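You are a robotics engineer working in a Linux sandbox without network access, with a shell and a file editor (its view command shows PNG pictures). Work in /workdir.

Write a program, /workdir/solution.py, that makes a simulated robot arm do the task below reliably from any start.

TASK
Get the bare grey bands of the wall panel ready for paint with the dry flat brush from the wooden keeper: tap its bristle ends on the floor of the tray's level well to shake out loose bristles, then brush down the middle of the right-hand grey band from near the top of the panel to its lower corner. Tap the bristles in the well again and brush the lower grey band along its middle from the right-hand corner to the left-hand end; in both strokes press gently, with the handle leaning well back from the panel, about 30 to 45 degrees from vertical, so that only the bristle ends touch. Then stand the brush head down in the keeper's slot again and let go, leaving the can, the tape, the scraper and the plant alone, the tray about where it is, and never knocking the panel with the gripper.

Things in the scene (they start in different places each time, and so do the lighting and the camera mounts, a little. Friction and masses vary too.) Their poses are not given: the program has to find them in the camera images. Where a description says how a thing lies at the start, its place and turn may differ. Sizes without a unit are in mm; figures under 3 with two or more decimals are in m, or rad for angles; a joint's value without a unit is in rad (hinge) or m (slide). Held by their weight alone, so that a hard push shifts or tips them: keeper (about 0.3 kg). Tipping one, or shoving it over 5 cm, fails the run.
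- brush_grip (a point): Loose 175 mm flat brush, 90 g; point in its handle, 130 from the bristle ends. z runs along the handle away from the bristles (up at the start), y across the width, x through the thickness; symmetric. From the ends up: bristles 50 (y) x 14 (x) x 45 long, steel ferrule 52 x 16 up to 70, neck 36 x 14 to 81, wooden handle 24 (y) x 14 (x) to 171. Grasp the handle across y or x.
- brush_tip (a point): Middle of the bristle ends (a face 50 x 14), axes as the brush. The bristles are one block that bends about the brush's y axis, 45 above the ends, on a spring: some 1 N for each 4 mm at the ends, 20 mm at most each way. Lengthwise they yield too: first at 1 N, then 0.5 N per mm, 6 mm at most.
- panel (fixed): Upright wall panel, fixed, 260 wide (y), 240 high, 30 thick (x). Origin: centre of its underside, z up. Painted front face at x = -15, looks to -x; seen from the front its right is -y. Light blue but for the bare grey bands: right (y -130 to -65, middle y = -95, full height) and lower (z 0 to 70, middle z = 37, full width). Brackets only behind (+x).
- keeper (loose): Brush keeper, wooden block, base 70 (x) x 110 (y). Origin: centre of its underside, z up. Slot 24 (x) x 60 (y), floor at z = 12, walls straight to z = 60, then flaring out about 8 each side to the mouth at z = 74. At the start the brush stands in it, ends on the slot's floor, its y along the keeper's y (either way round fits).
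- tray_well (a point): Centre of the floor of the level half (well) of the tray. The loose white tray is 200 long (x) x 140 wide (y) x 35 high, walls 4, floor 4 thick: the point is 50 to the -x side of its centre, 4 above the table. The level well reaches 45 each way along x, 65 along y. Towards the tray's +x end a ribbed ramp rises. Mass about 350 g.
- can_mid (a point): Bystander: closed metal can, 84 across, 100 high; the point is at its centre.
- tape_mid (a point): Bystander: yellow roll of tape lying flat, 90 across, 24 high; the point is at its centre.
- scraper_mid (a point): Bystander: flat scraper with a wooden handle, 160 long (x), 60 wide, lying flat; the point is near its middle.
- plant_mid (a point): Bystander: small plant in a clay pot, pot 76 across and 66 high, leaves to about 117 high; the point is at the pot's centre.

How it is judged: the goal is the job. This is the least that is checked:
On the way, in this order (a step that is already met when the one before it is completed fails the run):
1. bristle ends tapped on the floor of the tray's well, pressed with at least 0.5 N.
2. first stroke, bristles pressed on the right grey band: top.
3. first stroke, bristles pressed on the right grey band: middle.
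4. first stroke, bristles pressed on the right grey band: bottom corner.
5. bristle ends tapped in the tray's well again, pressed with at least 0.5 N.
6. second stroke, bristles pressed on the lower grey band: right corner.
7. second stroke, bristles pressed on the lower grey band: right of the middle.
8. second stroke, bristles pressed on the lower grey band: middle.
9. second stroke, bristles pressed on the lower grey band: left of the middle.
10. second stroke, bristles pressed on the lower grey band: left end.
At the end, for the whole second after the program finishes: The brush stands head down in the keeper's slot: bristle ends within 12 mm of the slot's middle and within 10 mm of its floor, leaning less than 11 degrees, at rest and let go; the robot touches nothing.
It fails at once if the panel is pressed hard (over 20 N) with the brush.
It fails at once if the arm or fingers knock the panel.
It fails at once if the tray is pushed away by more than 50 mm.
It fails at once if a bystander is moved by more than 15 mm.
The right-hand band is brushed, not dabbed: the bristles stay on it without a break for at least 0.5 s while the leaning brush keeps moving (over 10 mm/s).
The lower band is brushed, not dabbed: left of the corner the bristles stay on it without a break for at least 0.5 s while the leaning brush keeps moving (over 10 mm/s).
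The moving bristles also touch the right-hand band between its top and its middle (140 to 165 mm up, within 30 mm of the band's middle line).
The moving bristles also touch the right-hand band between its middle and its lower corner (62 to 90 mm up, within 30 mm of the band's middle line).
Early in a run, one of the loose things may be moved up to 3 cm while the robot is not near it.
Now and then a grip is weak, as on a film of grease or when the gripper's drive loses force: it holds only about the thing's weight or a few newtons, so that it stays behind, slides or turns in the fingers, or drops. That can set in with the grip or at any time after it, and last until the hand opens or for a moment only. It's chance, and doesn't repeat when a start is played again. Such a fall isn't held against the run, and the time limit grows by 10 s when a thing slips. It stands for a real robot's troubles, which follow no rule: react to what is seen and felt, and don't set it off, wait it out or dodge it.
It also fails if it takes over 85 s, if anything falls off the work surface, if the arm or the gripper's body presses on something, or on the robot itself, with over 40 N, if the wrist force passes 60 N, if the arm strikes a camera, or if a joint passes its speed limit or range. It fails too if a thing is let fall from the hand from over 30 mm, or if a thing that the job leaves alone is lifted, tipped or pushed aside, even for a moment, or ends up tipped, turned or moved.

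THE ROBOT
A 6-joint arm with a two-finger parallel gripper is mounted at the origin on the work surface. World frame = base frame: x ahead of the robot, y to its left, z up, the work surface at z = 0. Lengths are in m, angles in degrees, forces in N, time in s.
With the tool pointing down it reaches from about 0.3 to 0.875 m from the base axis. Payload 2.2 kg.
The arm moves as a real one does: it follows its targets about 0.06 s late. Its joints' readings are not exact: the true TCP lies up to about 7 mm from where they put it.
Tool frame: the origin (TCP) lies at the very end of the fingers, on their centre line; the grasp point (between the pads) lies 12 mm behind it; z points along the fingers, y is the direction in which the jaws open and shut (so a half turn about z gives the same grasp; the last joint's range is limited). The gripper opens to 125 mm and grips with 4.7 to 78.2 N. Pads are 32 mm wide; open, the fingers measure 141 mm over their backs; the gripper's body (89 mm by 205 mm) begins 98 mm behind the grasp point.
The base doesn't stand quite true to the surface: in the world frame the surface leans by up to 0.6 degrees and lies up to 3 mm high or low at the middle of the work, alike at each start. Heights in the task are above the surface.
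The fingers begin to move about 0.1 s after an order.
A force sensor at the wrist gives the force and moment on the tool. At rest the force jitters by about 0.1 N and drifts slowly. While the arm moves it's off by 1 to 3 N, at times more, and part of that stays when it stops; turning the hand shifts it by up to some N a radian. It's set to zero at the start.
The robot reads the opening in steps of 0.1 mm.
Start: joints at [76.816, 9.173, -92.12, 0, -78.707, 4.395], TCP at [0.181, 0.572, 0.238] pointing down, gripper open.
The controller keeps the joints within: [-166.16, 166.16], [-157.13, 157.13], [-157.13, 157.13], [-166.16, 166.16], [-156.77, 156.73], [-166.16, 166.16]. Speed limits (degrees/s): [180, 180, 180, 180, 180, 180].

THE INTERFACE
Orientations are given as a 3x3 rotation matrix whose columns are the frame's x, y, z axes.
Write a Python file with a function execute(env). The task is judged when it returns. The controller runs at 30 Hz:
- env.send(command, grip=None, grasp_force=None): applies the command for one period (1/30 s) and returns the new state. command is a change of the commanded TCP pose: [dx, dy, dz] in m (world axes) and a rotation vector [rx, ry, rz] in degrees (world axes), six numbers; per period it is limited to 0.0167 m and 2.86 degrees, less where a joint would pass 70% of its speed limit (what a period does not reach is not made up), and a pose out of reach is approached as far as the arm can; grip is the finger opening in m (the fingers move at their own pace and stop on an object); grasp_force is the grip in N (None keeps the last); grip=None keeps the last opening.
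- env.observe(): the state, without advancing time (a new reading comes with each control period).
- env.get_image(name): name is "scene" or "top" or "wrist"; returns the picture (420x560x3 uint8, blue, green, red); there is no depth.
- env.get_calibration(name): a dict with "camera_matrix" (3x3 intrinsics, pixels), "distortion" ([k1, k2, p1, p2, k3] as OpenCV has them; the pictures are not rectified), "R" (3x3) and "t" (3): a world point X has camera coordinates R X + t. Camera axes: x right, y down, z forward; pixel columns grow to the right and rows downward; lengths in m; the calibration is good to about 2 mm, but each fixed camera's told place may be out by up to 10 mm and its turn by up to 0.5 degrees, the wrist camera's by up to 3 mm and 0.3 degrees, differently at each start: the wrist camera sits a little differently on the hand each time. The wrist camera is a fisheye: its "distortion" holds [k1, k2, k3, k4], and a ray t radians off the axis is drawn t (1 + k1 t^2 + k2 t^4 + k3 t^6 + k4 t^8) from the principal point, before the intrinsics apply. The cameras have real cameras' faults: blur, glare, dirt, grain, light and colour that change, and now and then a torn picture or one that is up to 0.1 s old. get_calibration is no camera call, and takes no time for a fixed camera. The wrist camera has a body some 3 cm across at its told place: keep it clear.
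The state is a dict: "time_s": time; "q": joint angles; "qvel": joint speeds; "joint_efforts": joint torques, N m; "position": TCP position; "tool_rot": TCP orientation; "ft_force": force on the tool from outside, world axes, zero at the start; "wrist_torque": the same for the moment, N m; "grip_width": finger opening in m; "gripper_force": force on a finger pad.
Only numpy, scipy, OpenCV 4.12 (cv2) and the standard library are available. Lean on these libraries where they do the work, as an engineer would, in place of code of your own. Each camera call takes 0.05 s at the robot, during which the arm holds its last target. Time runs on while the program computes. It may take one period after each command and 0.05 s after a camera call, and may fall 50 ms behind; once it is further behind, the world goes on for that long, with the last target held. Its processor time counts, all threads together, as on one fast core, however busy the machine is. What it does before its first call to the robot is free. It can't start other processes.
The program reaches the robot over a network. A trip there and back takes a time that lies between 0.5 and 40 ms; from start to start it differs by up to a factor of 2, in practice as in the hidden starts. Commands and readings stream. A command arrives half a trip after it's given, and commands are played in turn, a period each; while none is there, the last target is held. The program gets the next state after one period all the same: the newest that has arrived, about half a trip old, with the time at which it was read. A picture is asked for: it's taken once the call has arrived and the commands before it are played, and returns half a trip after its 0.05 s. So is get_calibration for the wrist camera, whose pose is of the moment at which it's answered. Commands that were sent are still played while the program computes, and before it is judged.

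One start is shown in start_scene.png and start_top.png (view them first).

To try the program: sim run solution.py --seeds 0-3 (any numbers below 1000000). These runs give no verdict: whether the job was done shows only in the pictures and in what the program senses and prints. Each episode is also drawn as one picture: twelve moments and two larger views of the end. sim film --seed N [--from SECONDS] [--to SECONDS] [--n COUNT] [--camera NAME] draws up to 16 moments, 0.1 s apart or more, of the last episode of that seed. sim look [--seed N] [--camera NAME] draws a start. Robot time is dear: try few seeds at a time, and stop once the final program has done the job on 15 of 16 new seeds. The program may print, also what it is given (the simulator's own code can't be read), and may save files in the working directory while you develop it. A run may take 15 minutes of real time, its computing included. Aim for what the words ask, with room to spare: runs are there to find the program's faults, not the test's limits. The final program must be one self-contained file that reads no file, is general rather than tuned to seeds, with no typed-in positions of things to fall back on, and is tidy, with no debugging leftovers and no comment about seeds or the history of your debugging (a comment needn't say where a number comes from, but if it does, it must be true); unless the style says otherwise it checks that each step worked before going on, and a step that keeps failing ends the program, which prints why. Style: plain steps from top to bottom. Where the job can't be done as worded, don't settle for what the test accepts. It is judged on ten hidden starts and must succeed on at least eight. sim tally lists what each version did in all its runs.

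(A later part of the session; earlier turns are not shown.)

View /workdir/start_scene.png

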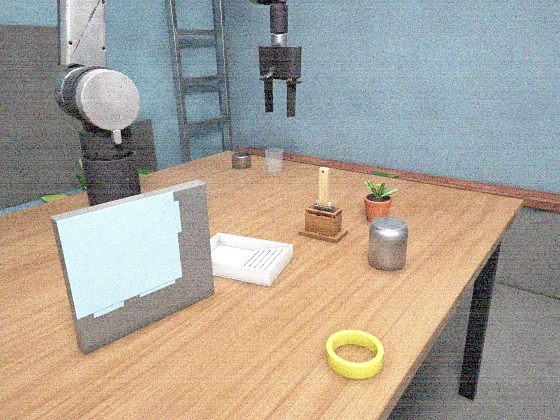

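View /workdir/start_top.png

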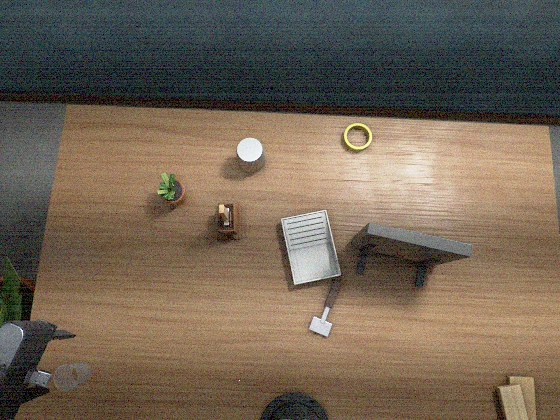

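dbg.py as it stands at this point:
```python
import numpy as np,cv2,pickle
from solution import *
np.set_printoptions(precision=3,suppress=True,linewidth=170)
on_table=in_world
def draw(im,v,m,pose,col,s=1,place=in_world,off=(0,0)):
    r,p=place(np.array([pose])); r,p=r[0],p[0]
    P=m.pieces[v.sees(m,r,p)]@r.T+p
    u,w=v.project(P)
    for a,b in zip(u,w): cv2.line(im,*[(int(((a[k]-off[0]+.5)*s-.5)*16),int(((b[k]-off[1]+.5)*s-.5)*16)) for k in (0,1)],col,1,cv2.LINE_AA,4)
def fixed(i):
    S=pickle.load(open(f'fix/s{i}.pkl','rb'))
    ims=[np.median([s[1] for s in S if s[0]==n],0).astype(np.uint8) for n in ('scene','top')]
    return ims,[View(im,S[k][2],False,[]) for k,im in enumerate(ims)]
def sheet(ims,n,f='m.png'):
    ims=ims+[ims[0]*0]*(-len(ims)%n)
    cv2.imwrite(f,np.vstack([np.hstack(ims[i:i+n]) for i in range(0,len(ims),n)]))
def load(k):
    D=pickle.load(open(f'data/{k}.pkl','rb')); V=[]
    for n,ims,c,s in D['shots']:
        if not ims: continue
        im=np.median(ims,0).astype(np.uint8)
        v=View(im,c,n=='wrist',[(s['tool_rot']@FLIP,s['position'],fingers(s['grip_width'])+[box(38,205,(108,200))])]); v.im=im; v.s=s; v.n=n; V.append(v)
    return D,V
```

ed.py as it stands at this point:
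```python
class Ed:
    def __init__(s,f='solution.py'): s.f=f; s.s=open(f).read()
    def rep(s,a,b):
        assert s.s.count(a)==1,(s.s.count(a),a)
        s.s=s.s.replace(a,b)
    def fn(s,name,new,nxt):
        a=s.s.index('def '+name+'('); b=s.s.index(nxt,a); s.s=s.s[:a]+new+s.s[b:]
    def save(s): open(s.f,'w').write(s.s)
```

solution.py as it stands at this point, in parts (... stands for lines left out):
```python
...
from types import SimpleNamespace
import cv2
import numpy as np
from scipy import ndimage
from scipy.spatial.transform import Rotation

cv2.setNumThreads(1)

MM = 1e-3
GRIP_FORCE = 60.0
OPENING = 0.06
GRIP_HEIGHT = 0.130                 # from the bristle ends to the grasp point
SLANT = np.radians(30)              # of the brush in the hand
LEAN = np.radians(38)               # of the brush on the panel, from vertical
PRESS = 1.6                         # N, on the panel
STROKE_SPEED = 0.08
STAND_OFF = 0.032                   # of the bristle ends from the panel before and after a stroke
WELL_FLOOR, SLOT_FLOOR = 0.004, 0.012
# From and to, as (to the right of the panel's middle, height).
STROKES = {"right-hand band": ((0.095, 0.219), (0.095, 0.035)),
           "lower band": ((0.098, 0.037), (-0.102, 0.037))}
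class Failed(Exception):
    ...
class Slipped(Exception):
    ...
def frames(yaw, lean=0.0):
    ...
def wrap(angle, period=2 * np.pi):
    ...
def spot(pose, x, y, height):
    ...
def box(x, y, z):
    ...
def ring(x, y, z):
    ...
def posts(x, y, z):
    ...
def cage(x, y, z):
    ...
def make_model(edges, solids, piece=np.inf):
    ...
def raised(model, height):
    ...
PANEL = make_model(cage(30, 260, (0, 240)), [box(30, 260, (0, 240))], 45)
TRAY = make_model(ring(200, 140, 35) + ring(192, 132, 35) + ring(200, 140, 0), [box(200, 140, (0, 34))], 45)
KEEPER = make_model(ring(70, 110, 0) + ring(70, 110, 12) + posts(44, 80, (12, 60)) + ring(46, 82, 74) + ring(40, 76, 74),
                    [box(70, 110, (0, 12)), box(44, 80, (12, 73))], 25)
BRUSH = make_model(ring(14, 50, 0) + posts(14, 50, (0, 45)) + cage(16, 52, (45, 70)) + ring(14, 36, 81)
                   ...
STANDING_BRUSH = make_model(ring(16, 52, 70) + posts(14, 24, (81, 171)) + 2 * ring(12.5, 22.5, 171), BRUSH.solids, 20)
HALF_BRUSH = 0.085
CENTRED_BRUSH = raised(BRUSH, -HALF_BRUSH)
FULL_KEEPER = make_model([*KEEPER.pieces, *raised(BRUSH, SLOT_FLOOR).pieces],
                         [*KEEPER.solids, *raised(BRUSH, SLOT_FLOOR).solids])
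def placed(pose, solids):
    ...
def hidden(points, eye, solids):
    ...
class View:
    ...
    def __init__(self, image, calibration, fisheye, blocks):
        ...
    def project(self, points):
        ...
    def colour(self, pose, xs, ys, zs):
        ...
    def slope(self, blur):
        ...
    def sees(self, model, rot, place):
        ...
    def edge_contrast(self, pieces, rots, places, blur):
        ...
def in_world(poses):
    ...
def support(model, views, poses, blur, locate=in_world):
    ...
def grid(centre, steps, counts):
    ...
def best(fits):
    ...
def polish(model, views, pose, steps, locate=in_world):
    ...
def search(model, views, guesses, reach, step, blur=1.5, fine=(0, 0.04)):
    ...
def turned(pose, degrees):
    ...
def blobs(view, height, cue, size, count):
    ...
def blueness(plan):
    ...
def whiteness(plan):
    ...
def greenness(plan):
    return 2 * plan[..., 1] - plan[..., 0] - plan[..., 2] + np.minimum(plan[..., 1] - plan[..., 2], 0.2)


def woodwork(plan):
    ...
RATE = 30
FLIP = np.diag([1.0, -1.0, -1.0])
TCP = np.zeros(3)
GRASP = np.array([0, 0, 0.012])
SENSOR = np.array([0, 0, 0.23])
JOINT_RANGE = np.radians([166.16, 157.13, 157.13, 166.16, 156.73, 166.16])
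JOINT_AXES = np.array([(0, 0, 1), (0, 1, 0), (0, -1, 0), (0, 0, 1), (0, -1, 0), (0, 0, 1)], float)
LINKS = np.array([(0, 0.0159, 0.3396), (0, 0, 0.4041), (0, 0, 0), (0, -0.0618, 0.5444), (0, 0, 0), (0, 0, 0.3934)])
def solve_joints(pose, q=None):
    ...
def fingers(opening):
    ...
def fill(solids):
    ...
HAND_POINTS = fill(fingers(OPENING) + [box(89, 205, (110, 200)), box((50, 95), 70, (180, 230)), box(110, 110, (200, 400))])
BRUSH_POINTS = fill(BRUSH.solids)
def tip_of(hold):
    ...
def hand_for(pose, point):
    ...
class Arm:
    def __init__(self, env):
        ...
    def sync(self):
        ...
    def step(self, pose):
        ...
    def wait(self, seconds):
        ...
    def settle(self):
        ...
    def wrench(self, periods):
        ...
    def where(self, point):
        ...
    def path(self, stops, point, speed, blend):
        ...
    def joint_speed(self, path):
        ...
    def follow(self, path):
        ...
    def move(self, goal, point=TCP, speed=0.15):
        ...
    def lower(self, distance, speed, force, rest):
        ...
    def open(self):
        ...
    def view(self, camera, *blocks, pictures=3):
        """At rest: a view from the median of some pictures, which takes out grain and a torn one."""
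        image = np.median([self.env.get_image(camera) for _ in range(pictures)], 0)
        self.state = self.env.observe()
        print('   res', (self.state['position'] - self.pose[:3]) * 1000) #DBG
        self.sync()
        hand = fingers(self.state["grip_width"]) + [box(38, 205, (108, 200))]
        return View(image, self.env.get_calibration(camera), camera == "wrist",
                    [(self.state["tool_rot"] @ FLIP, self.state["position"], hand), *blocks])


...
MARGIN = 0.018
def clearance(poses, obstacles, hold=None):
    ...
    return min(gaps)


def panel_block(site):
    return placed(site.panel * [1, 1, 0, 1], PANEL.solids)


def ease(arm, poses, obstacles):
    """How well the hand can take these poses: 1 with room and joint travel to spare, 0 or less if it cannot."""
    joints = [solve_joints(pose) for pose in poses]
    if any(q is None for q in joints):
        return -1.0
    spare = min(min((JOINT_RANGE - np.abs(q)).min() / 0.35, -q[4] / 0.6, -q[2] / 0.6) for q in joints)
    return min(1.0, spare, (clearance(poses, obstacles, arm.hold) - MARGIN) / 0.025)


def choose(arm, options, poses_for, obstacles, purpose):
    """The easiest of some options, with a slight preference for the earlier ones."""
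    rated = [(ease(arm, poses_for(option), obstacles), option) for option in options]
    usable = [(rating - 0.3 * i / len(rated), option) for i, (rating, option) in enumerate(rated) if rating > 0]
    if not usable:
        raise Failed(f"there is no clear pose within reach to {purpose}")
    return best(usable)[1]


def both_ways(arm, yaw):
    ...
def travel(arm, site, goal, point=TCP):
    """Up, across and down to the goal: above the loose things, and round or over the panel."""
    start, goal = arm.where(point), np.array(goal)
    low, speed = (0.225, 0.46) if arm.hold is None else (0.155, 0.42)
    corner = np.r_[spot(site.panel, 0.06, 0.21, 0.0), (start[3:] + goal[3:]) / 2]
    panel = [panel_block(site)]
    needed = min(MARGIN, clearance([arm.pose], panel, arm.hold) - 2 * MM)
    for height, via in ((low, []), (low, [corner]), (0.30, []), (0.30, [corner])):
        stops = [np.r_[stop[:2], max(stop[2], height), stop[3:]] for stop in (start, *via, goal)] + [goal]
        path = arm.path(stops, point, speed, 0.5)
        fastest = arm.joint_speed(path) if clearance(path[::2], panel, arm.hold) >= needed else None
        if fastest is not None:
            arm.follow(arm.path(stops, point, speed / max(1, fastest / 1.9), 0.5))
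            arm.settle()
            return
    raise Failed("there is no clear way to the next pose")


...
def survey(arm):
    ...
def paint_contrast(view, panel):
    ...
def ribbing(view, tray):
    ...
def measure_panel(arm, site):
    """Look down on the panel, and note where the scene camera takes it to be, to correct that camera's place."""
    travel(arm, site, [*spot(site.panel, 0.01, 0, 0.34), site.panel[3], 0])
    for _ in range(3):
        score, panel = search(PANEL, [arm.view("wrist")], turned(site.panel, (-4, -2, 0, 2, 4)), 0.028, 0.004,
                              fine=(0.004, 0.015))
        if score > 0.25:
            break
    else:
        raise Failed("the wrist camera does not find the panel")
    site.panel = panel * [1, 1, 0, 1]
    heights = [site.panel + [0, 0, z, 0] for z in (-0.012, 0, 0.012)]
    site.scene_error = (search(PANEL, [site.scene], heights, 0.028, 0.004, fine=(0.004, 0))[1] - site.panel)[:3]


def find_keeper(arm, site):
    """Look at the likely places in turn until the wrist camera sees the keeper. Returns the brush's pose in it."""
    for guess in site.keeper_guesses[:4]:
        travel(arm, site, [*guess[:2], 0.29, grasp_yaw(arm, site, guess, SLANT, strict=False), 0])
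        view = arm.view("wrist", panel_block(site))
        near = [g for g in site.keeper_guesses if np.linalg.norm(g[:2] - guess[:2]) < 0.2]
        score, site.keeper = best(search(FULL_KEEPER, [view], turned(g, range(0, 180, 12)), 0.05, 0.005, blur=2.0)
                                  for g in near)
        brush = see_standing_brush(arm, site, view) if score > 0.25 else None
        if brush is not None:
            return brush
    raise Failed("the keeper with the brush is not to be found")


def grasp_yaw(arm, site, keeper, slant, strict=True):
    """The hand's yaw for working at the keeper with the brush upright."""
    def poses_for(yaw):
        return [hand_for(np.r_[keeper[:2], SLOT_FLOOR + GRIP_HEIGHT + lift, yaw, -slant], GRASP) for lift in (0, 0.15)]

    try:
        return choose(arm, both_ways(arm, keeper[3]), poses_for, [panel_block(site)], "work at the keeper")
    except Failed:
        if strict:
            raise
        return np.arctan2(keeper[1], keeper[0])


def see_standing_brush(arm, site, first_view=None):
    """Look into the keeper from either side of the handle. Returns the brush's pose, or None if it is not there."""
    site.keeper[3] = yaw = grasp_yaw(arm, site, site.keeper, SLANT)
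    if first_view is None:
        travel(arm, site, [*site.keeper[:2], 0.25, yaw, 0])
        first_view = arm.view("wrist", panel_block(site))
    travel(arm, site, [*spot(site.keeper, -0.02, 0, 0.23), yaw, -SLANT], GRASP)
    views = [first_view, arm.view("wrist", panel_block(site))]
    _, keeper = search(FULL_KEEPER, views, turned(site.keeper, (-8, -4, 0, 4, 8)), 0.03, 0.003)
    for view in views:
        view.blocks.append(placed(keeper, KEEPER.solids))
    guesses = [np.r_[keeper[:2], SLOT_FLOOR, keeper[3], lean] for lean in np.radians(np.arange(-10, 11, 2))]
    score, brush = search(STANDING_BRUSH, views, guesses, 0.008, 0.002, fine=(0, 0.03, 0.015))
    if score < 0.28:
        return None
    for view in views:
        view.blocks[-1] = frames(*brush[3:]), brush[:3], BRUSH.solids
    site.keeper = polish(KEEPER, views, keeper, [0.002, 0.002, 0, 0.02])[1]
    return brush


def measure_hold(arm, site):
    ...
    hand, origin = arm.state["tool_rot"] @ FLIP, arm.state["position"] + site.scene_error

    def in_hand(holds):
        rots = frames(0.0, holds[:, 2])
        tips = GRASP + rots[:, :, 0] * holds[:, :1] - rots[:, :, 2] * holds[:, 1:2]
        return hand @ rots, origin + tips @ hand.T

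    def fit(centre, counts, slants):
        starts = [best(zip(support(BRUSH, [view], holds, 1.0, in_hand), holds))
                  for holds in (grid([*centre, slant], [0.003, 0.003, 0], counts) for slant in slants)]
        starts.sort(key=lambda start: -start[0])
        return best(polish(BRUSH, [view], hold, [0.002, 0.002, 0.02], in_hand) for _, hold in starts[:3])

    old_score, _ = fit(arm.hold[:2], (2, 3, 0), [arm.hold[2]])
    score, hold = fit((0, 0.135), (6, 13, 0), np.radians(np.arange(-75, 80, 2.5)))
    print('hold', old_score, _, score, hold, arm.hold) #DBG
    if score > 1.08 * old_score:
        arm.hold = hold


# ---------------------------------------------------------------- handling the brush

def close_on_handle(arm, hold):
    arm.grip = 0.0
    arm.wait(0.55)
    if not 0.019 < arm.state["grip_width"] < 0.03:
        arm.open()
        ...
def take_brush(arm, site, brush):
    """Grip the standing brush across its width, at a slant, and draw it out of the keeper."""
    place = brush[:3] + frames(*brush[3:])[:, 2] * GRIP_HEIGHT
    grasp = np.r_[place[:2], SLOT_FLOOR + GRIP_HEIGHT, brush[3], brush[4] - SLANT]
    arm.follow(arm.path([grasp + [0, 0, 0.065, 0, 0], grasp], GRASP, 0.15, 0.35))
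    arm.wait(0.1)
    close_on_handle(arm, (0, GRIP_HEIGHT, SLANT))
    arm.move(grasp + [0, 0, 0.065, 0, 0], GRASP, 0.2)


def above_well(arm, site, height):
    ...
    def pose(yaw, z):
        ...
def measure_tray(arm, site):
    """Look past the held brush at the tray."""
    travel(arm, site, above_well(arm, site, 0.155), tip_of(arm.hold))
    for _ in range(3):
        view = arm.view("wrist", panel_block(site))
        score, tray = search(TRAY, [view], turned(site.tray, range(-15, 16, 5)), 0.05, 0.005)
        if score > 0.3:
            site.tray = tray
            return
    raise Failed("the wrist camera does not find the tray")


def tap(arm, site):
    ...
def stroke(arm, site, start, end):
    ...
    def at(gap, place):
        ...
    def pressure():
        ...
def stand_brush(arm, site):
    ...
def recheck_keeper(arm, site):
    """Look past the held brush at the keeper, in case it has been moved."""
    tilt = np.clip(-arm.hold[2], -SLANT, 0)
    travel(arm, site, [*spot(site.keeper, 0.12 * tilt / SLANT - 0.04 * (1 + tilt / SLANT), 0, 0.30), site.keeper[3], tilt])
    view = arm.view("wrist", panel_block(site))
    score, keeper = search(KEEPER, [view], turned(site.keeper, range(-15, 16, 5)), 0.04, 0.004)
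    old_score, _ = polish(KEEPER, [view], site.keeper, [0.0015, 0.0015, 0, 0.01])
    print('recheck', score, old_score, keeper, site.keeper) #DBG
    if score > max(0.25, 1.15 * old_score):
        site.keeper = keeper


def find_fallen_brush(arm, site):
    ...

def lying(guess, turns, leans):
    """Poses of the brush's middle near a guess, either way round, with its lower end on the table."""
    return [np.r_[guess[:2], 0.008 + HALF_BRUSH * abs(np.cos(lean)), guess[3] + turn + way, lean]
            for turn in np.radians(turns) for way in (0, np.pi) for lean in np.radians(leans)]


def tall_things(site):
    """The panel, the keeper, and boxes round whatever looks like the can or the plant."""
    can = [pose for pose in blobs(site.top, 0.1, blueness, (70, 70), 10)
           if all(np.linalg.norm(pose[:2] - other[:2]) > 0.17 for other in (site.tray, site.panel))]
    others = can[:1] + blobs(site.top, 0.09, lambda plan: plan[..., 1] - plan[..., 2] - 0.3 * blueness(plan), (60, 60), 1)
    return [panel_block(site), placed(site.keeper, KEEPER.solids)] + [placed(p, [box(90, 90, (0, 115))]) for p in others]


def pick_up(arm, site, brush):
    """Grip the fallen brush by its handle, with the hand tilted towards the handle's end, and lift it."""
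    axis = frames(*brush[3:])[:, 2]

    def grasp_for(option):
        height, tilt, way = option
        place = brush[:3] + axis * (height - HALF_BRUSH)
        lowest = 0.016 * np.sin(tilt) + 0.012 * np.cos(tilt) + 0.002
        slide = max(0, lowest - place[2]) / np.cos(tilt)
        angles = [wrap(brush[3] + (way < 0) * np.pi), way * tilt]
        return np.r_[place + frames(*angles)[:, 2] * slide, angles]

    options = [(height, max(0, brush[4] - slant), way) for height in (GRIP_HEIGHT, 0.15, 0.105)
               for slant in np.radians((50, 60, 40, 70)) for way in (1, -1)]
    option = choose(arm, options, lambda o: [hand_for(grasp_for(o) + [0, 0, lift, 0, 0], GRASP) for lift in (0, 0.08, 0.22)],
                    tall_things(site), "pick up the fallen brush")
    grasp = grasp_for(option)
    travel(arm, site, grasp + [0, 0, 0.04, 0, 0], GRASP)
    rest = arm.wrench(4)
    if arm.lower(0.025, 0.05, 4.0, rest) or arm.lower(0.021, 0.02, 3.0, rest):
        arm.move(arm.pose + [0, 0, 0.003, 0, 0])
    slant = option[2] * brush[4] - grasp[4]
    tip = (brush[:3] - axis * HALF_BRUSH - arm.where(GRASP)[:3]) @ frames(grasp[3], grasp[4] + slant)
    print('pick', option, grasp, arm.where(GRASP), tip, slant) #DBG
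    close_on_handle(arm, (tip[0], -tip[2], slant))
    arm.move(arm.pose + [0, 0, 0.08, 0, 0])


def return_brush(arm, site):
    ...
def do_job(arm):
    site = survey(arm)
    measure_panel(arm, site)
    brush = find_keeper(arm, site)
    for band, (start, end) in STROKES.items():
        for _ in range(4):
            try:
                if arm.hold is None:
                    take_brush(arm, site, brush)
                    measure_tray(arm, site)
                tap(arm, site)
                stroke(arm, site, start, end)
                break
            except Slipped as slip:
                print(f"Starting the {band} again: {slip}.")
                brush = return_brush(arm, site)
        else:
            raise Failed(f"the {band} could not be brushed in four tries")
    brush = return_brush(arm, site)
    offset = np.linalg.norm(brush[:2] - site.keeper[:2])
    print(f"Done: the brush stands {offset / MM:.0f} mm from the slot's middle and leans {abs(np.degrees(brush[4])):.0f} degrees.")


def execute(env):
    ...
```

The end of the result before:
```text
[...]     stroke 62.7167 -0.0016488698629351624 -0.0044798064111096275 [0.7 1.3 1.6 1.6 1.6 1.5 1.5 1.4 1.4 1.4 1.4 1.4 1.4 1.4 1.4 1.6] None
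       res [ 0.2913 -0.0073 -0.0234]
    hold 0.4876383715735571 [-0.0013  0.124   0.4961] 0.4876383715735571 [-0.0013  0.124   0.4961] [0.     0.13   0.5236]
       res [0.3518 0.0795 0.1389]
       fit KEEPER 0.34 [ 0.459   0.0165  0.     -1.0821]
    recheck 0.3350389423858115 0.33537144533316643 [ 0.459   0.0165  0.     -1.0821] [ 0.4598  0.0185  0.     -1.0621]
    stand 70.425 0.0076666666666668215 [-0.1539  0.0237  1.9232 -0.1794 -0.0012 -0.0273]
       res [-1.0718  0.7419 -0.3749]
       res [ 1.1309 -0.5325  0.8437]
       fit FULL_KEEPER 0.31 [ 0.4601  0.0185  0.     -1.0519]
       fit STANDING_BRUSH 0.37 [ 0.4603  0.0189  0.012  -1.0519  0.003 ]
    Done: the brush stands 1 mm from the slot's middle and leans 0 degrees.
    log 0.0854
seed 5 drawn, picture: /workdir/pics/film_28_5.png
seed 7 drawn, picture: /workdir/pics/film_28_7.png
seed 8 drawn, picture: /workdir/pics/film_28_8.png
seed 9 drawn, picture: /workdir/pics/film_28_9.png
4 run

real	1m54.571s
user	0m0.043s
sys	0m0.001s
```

```bash
cd /workdir; sim film --seed 9 --from 22 --to 47 --n 16; python3 -c "
from dbg import *
D,V=load('0.0854'); sheet([v.im for v in V[2:14]],4)"
```

View /workdir/m.png

```text
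picture: /workdir/pics/part_0_9.png
```

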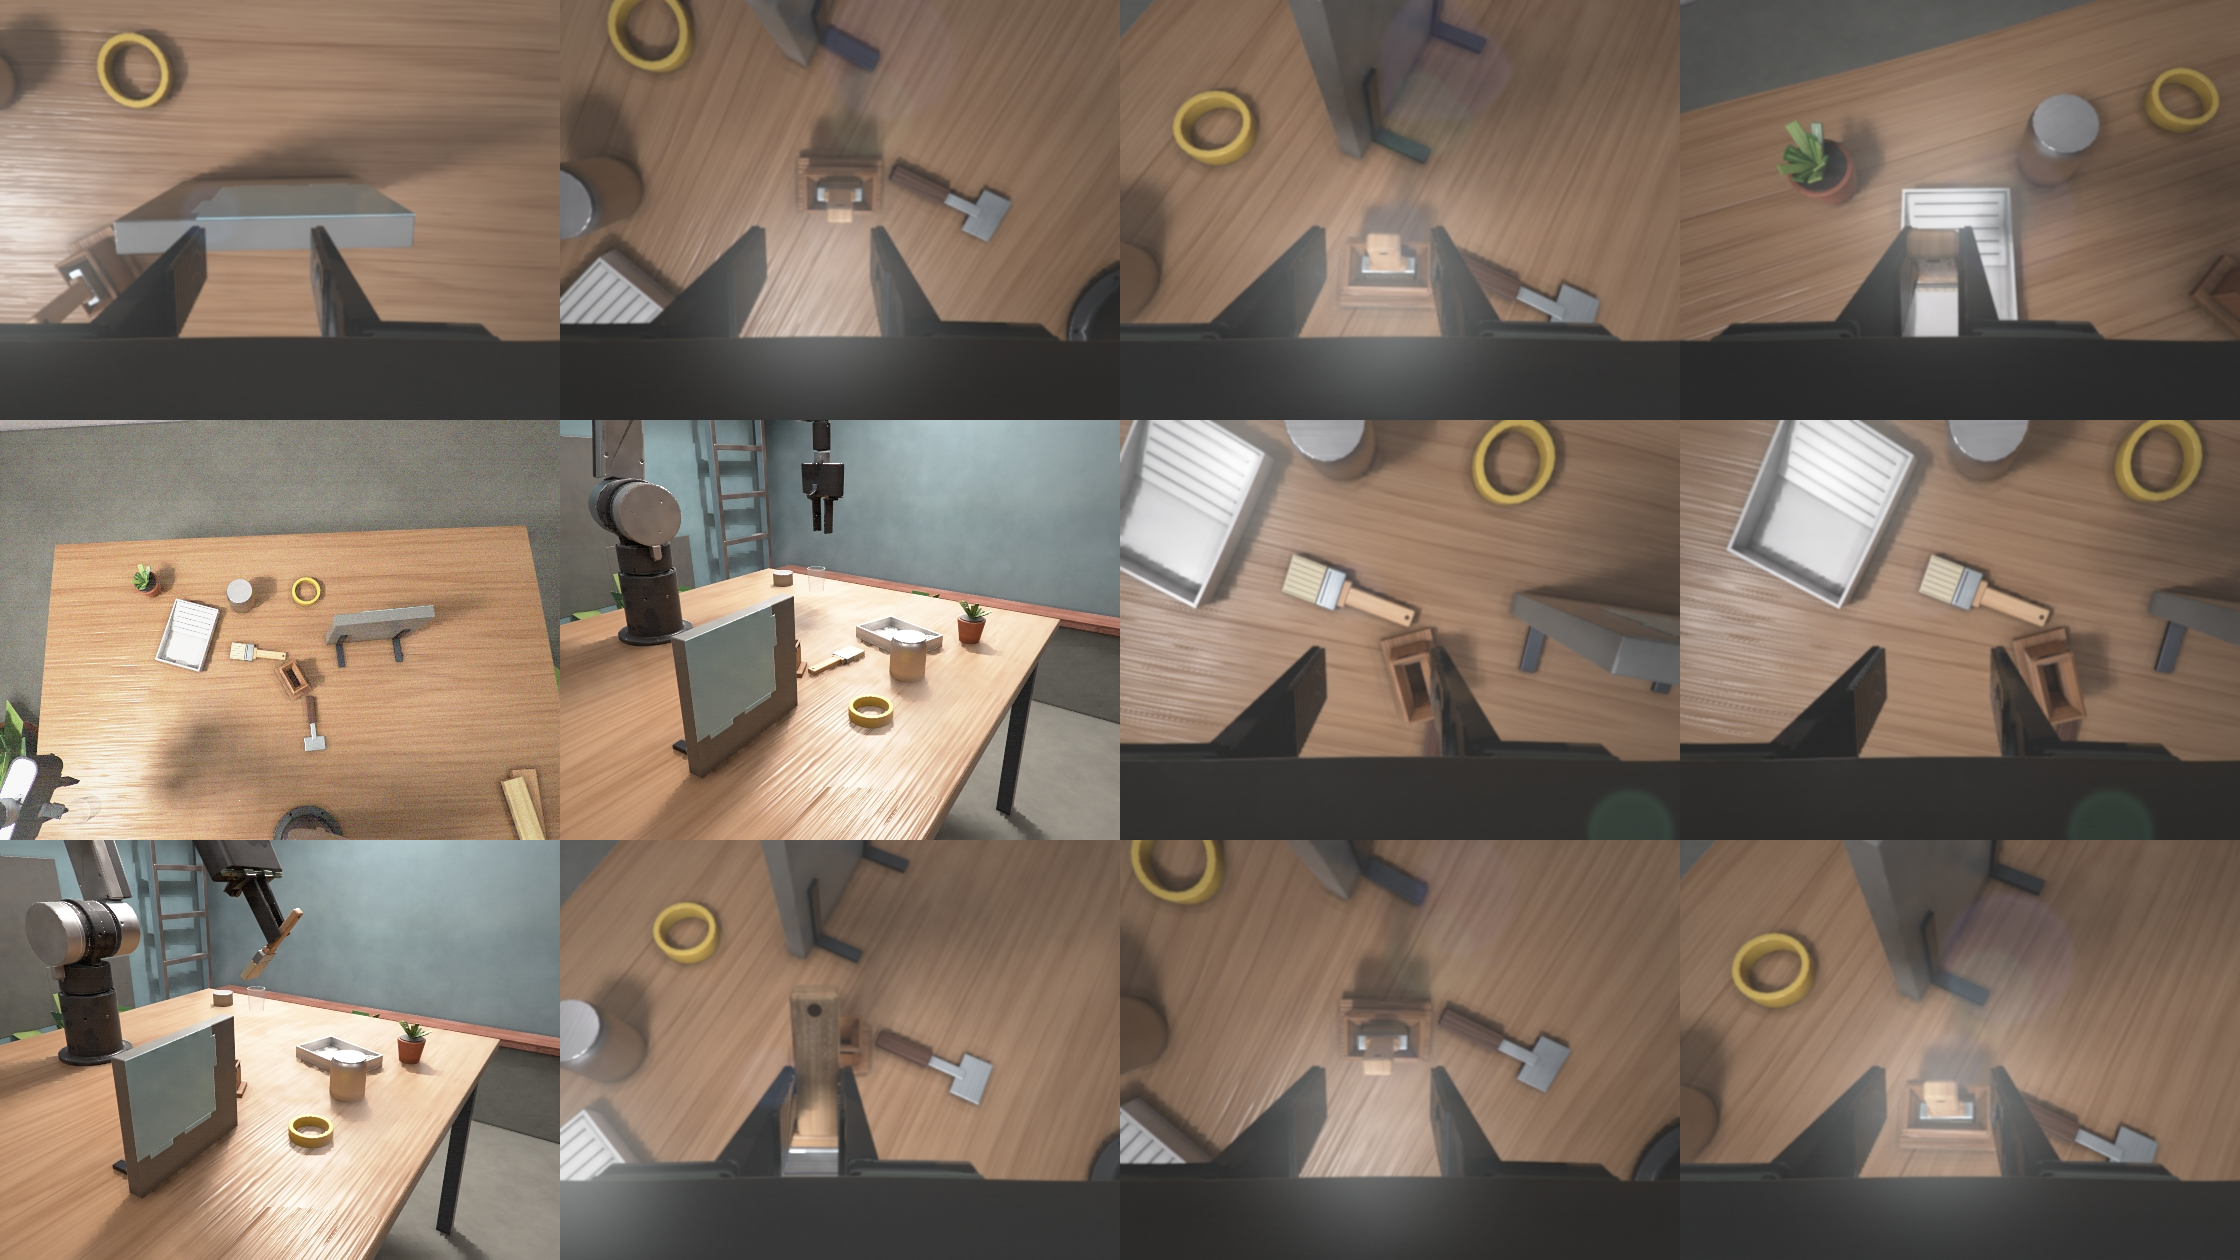

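```bash
cd /workdir; python3 - <<'E'
from ed import Ed
e=Ed()
e.rep("        print('   res', (self.state['position'] - self.pose[:3]) * 1000) #DBG\n","")
e.rep('''    start, goal = arm.where(point), np.array(goal)
    low, speed = (0.225, 0.46) if arm.hold is None else (0.155, 0.42)
''','''    goal = hand_for(np.array(goal), point)
    point, low, speed = (GRASP, 0.23, 0.46) if arm.hold is None else (tip_of(arm.hold), 0.155, 0.42)
    start, goal = arm.where(point), hand_for(goal, -point)
''')
e.rep('''    """Up, across and down to the goal: above the loose things, and round or over the panel."""''','''    """Take a point of the hand to the goal: up, across above the loose things, round or over the panel, and down."""''')
e.rep('spot(site.panel, 0.01, 0, 0.34)','spot(site.panel, 0, 0, 0.34)')
e.fn('find_keeper','''def find_keeper(arm, site):
    """Look at the likely places in turn until the wrist camera sees the keeper. Returns the brush's pose in it."""
    for guess in site.keeper_guesses[:4]:
        try:
            yaw = keeper_yaw(arm, site, guess)
        except Failed:
            continue
        travel(arm, site, [*guess[:2], 0.29, yaw, 0])
        view = arm.view("wrist", panel_block(site))
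        near = [g for g in site.keeper_guesses if np.linalg.norm(g[:2] - guess[:2]) < 0.25]
        score, site.keeper = best(search(FULL_KEEPER, [view], turned(g, range(0, 180, 12)), 0.05, 0.005, blur=2.0)
                                  for g in near)
        brush = see_standing_brush(arm, site, view) if score > 0.25 else None
        if brush is not None:
            return brush
    raise Failed("the keeper with the brush is not to be found")


def keeper_poses(keeper, yaw, hold):
    """The hand's poses with the upright brush in the slot and above it."""
    return [hand_for(np.r_[keeper[:2], height, yaw, -hold[2]], tip_of(hold)) for height in (SLOT_FLOOR, 0.16)]


def keeper_yaw(arm, site, keeper, hold=FRESH_HOLD):
    """Which way round the hand has room at the keeper. A steeply tilted hand comes down to the can and the plant."""
    obstacles = [panel_block(site)] + (tall_bystanders(site) if abs(hold[2]) > np.radians(45) else [])
    return choose(arm, both_ways(arm, keeper[3]), lambda yaw: keeper_poses(keeper, yaw, hold), obstacles,
                  "work at the keeper")


def tall_bystanders(site):
    """Placed boxes round what looks most like the can and the plant."""
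    cans = [pose for pose in blobs(site.top, 0.1, blueness, (70, 70), 14)
            if np.linalg.norm(pose[:2] - site.tray[:2]) > 0.1 and np.linalg.norm(pose[:2] - site.panel[:2]) > 0.2
            and abs(pose[1]) < 0.55]
    return [placed(pose, [box(85, 85, (0, 115))]) for pose in cans[:1] + blobs(site.top, 0.09, greenness, (60, 60), 1)]


''','def see_standing_brush')
e.rep('yaw = grasp_yaw(arm, site, site.keeper, SLANT)','yaw = keeper_yaw(arm, site, site.keeper)')
e.rep('''    _, keeper = search(FULL_KEEPER, views, turned(site.keeper, (-8, -4, 0, 4, 8)), 0.03, 0.003)
''','''    keeper_score, keeper = search(FULL_KEEPER, views, turned(site.keeper, (-8, -4, 0, 4, 8)), 0.03, 0.003)
''')
e.rep('''    if score < 0.28:
        return None''','''    if score < max(0.24, 0.95 * keeper_score):
        return None''')
e.rep('''    site.keeper = polish(KEEPER, views, keeper, [0.002, 0.002, 0, 0.02])[1]
''','''    site.keeper = polish(KEEPER, views, keeper, [0.002, 0.002, 0, 0.02])[1]
    site.keeper_seen = arm.state["time_s"]
''')
e.rep('''SLANT = np.radians(30)              # of the brush in the hand
''','''SLANT = np.radians(30)              # of the brush in the hand
FRESH_HOLD = (0.0, GRIP_HEIGHT, SLANT)
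''')
e.rep('close_on_handle(arm, (0, GRIP_HEIGHT, SLANT))','close_on_handle(arm, FRESH_HOLD)')
a=e.s.index('    def fit(centre, counts, slants):'); b=e.s.index('# ---------------------------------------------------------------- handling')
e.s=e.s[:a]+'''    def scan(centre, step, counts, slants, blur):
        grids = [grid([*centre, slant], [step, step, 0], counts) for slant in slants]
        return [best(zip(support(BRUSH, [view], holds, blur, in_hand), holds)) for holds in grids]

    unmoved, _ = best(scan(arm.hold[:2], 0.001, (6, 11, 0), arm.hold[2] + np.radians(np.arange(-2, 2.1, 1)), 0.7))
    starts = sorted(scan((0, 0.135), 0.003, (6, 13, 0), np.radians(np.arange(-60, 100, 2.5)), 1.0), key=lambda s: -s[0])
    score, hold = best(polish(BRUSH, [view], start, [0.002, 0.002, 0.02], in_hand) for _, start in starts[:3])
    print('hold', unmoved, _, score, hold, arm.hold) #DBG
    if score > 1.07 * unmoved:
        arm.hold = hold


'''+e.s[b:]
e.rep('''    for _ in range(3):
        measure_hold(arm, site)
        yaw = grasp_yaw(arm, site, site.keeper, arm.hold[2])
        site.keeper[3] = yaw
        recheck_keeper(arm, site)
''','''    for attempt in range(3):
        measure_hold(arm, site)
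        site.keeper[3] = keeper_yaw(arm, site, site.keeper, arm.hold)
        if attempt or site.keeper_seen < 20:
            recheck_keeper(arm, site)
''')
e.rep('''    tilt = np.clip(-arm.hold[2], -SLANT, 0)
    travel(arm, site, [*spot(site.keeper, 0.12 * tilt / SLANT - 0.04 * (1 + tilt / SLANT), 0, 0.30), site.keeper[3], tilt])
    view = arm.view("wrist", panel_block(site))
''','''    tilt = np.clip(-arm.hold[2], -SLANT, 0)
    back = np.interp(tilt, [-SLANT, 0], [0.12, 0.04])
    aside = 0.07 if arm.hold[2] > np.radians(40) else 0.0
    travel(arm, site, [*spot(site.keeper, -back, aside, 0.30), site.keeper[3], tilt])
    view = arm.view("wrist", panel_block(site))
''')
e.fn('tall_things','','def pick_up')
e.rep('''    options = [(height, max(0, brush[4] - slant), way) for height in (GRIP_HEIGHT, 0.15, 0.105)
               for slant in np.radians((50, 60, 40, 70)) for way in (1, -1)]
    option = choose(arm, options, lambda o: [hand_for(grasp_for(o) + [0, 0, lift, 0, 0], GRASP) for lift in (0, 0.08, 0.22)],
                    tall_things(site), "pick up the fallen brush")
''','''    def poses_for(option):
        return [hand_for(grasp_for(option) + [0, 0, lift, 0, 0], GRASP) for lift in (0, 0.22)]

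    options = [(height, max(0, brush[4] - slant), way) for way in (1, -1) for slant in np.radians((55, 40, 68, 80, 90))
               for height in (GRIP_HEIGHT, 0.15, 0.11) if way > 0 or slant < 1]
    obstacles = [panel_block(site), placed(site.keeper, KEEPER.solids), *tall_bystanders(site)]
    option = choose(arm, options, poses_for, obstacles, "pick up the fallen brush", margin=0.004)
''')
e.rep('''def ease(arm, poses, obstacles):''','''def ease(arm, poses, obstacles, margin):''')
e.rep('(clearance(poses, obstacles, arm.hold) - MARGIN) / 0.025','(clearance(poses, obstacles, arm.hold) - margin) / 0.02')
e.rep('def choose(arm, options, poses_for, obstacles, purpose):','def choose(arm, options, poses_for, obstacles, purpose, margin=MARGIN):')
e.rep('ease(arm, poses_for(option), obstacles), option','ease(arm, poses_for(option), obstacles, margin), option')
e.rep('(rating - 0.3 * i / len(rated), option)','(rating - 0.6 * i / len(rated), option)')
e.rep('with a slight preference','with a preference')
e.rep('''    return 2 * plan[..., 1] - plan[..., 0] - plan[..., 2] + np.minimum(plan[..., 1] - plan[..., 2], 0.2)''','''    return np.minimum(plan[..., 1] - plan[..., 2], plan[..., 1] - plan[..., 0] - 0.15)''')
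e.save()
E
cat > t6.py <<'E'
from dbg import *
import time
out=[]
for i in range(14):
    ims,(sc,top)=fixed(i)
    class A:
        pose=None
        def view(s,n): return top if n=='top' else sc
    t=time.time(); site=survey(A()); t1=time.time(); B=tall_bystanders(site); print(i,site.panel,site.tray,site.keeper_guesses[0],t1-t,time.time()-t1)
    for (r,p,s),c in zip(B,[(255,0,0),(0,255,0)]): draw(ims[1],top,make_model(cage(85,85,(0,115)),s),np.r_[p,np.arctan2(r[1,0],r[0,0])],c)
    out.append(ims[1])
sheet(out,4)
E
python3 t6.py
```

View /workdir/m.png

```text
0 [ 0.645 -0.173  0.     0.095] [0.522 0.327 0.    0.279] [0.556 0.168 0.    1.456] 1.3552777767181396 0.5025496482849121
1 [ 0.465 -0.127  0.    -0.195] [0.645 0.128 0.    0.224] [0.579 0.266 0.    1.735] 1.2101635932922363 0.4530482292175293
2 [ 0.527 -0.238  0.    -0.22 ] [0.65  0.104 0.    6.044] [0.554 0.379 0.    1.067] 1.1746594905853271 0.4527707099914551
3 [ 0.614 -0.286  0.    -0.015] [0.627 0.045 0.    6.094] [0.409 0.255 0.    1.129] 1.111145257949829 0.47046875953674316
4 [ 0.51  -0.353  0.     0.005] [0.519 0.326 0.    6.039] [0.601 0.079 0.    1.88 ] 1.1948387622833252 0.46678948402404785
5 [ 0.553 -0.322  0.    -0.145] [0.501 0.38  0.    6.094] [ 0.467 -0.027  0.     4.212] 1.1013171672821045 0.4614593982696533
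6 [ 0.616 -0.192  0.    -0.105] [0.471 0.32  0.    0.259] [0.664 0.037 0.    1.416] 1.1699943542480469 0.45279574394226074
7 [ 0.547 -0.175  0.    -0.17 ] [0.629 0.094 0.    6.139] [0.454 0.219 0.    2.02 ] 1.2123804092407227 0.45453810691833496
8 [ 0.633 -0.206  0.     0.05 ] [0.426 0.245 0.    6.104] [0.618 0.141 0.    1.456] 1.2180800437927246 0.5476291179656982
9 [ 0.599 -0.215  0.     0.055] [0.628 0.343 0.    5.979] [0.474 0.023 0.    2.087] 1.33693265914917 0.4540417194366455
10 [ 0.508 -0.29   0.    -0.165] [ 0.566  0.303  0.    -0.05 ] [0.493 0.018 0.    1.882] 1.2476961612701416 0.5609798431396484
11 [ 0.461 -0.391  0.    -0.24 ] [0.53  0.385 0.    0.005] [0.437 0.182 0.    1.199] 1.351215124130249 0.47559189796447754
12 [ 0.552 -0.357  0.     0.12 ] [0.443 0.202 0.    0.15 ] [0.628 0.012 0.    4.531] 1.5210635662078857 0.5079081058502197
13 [ 0.664 -0.219  0.    -0.13 ] [0.561 0.249 0.    0.08 ] [0.759 0.011 0.    3.518] 1.196491003036499 0.45165491104125977
```

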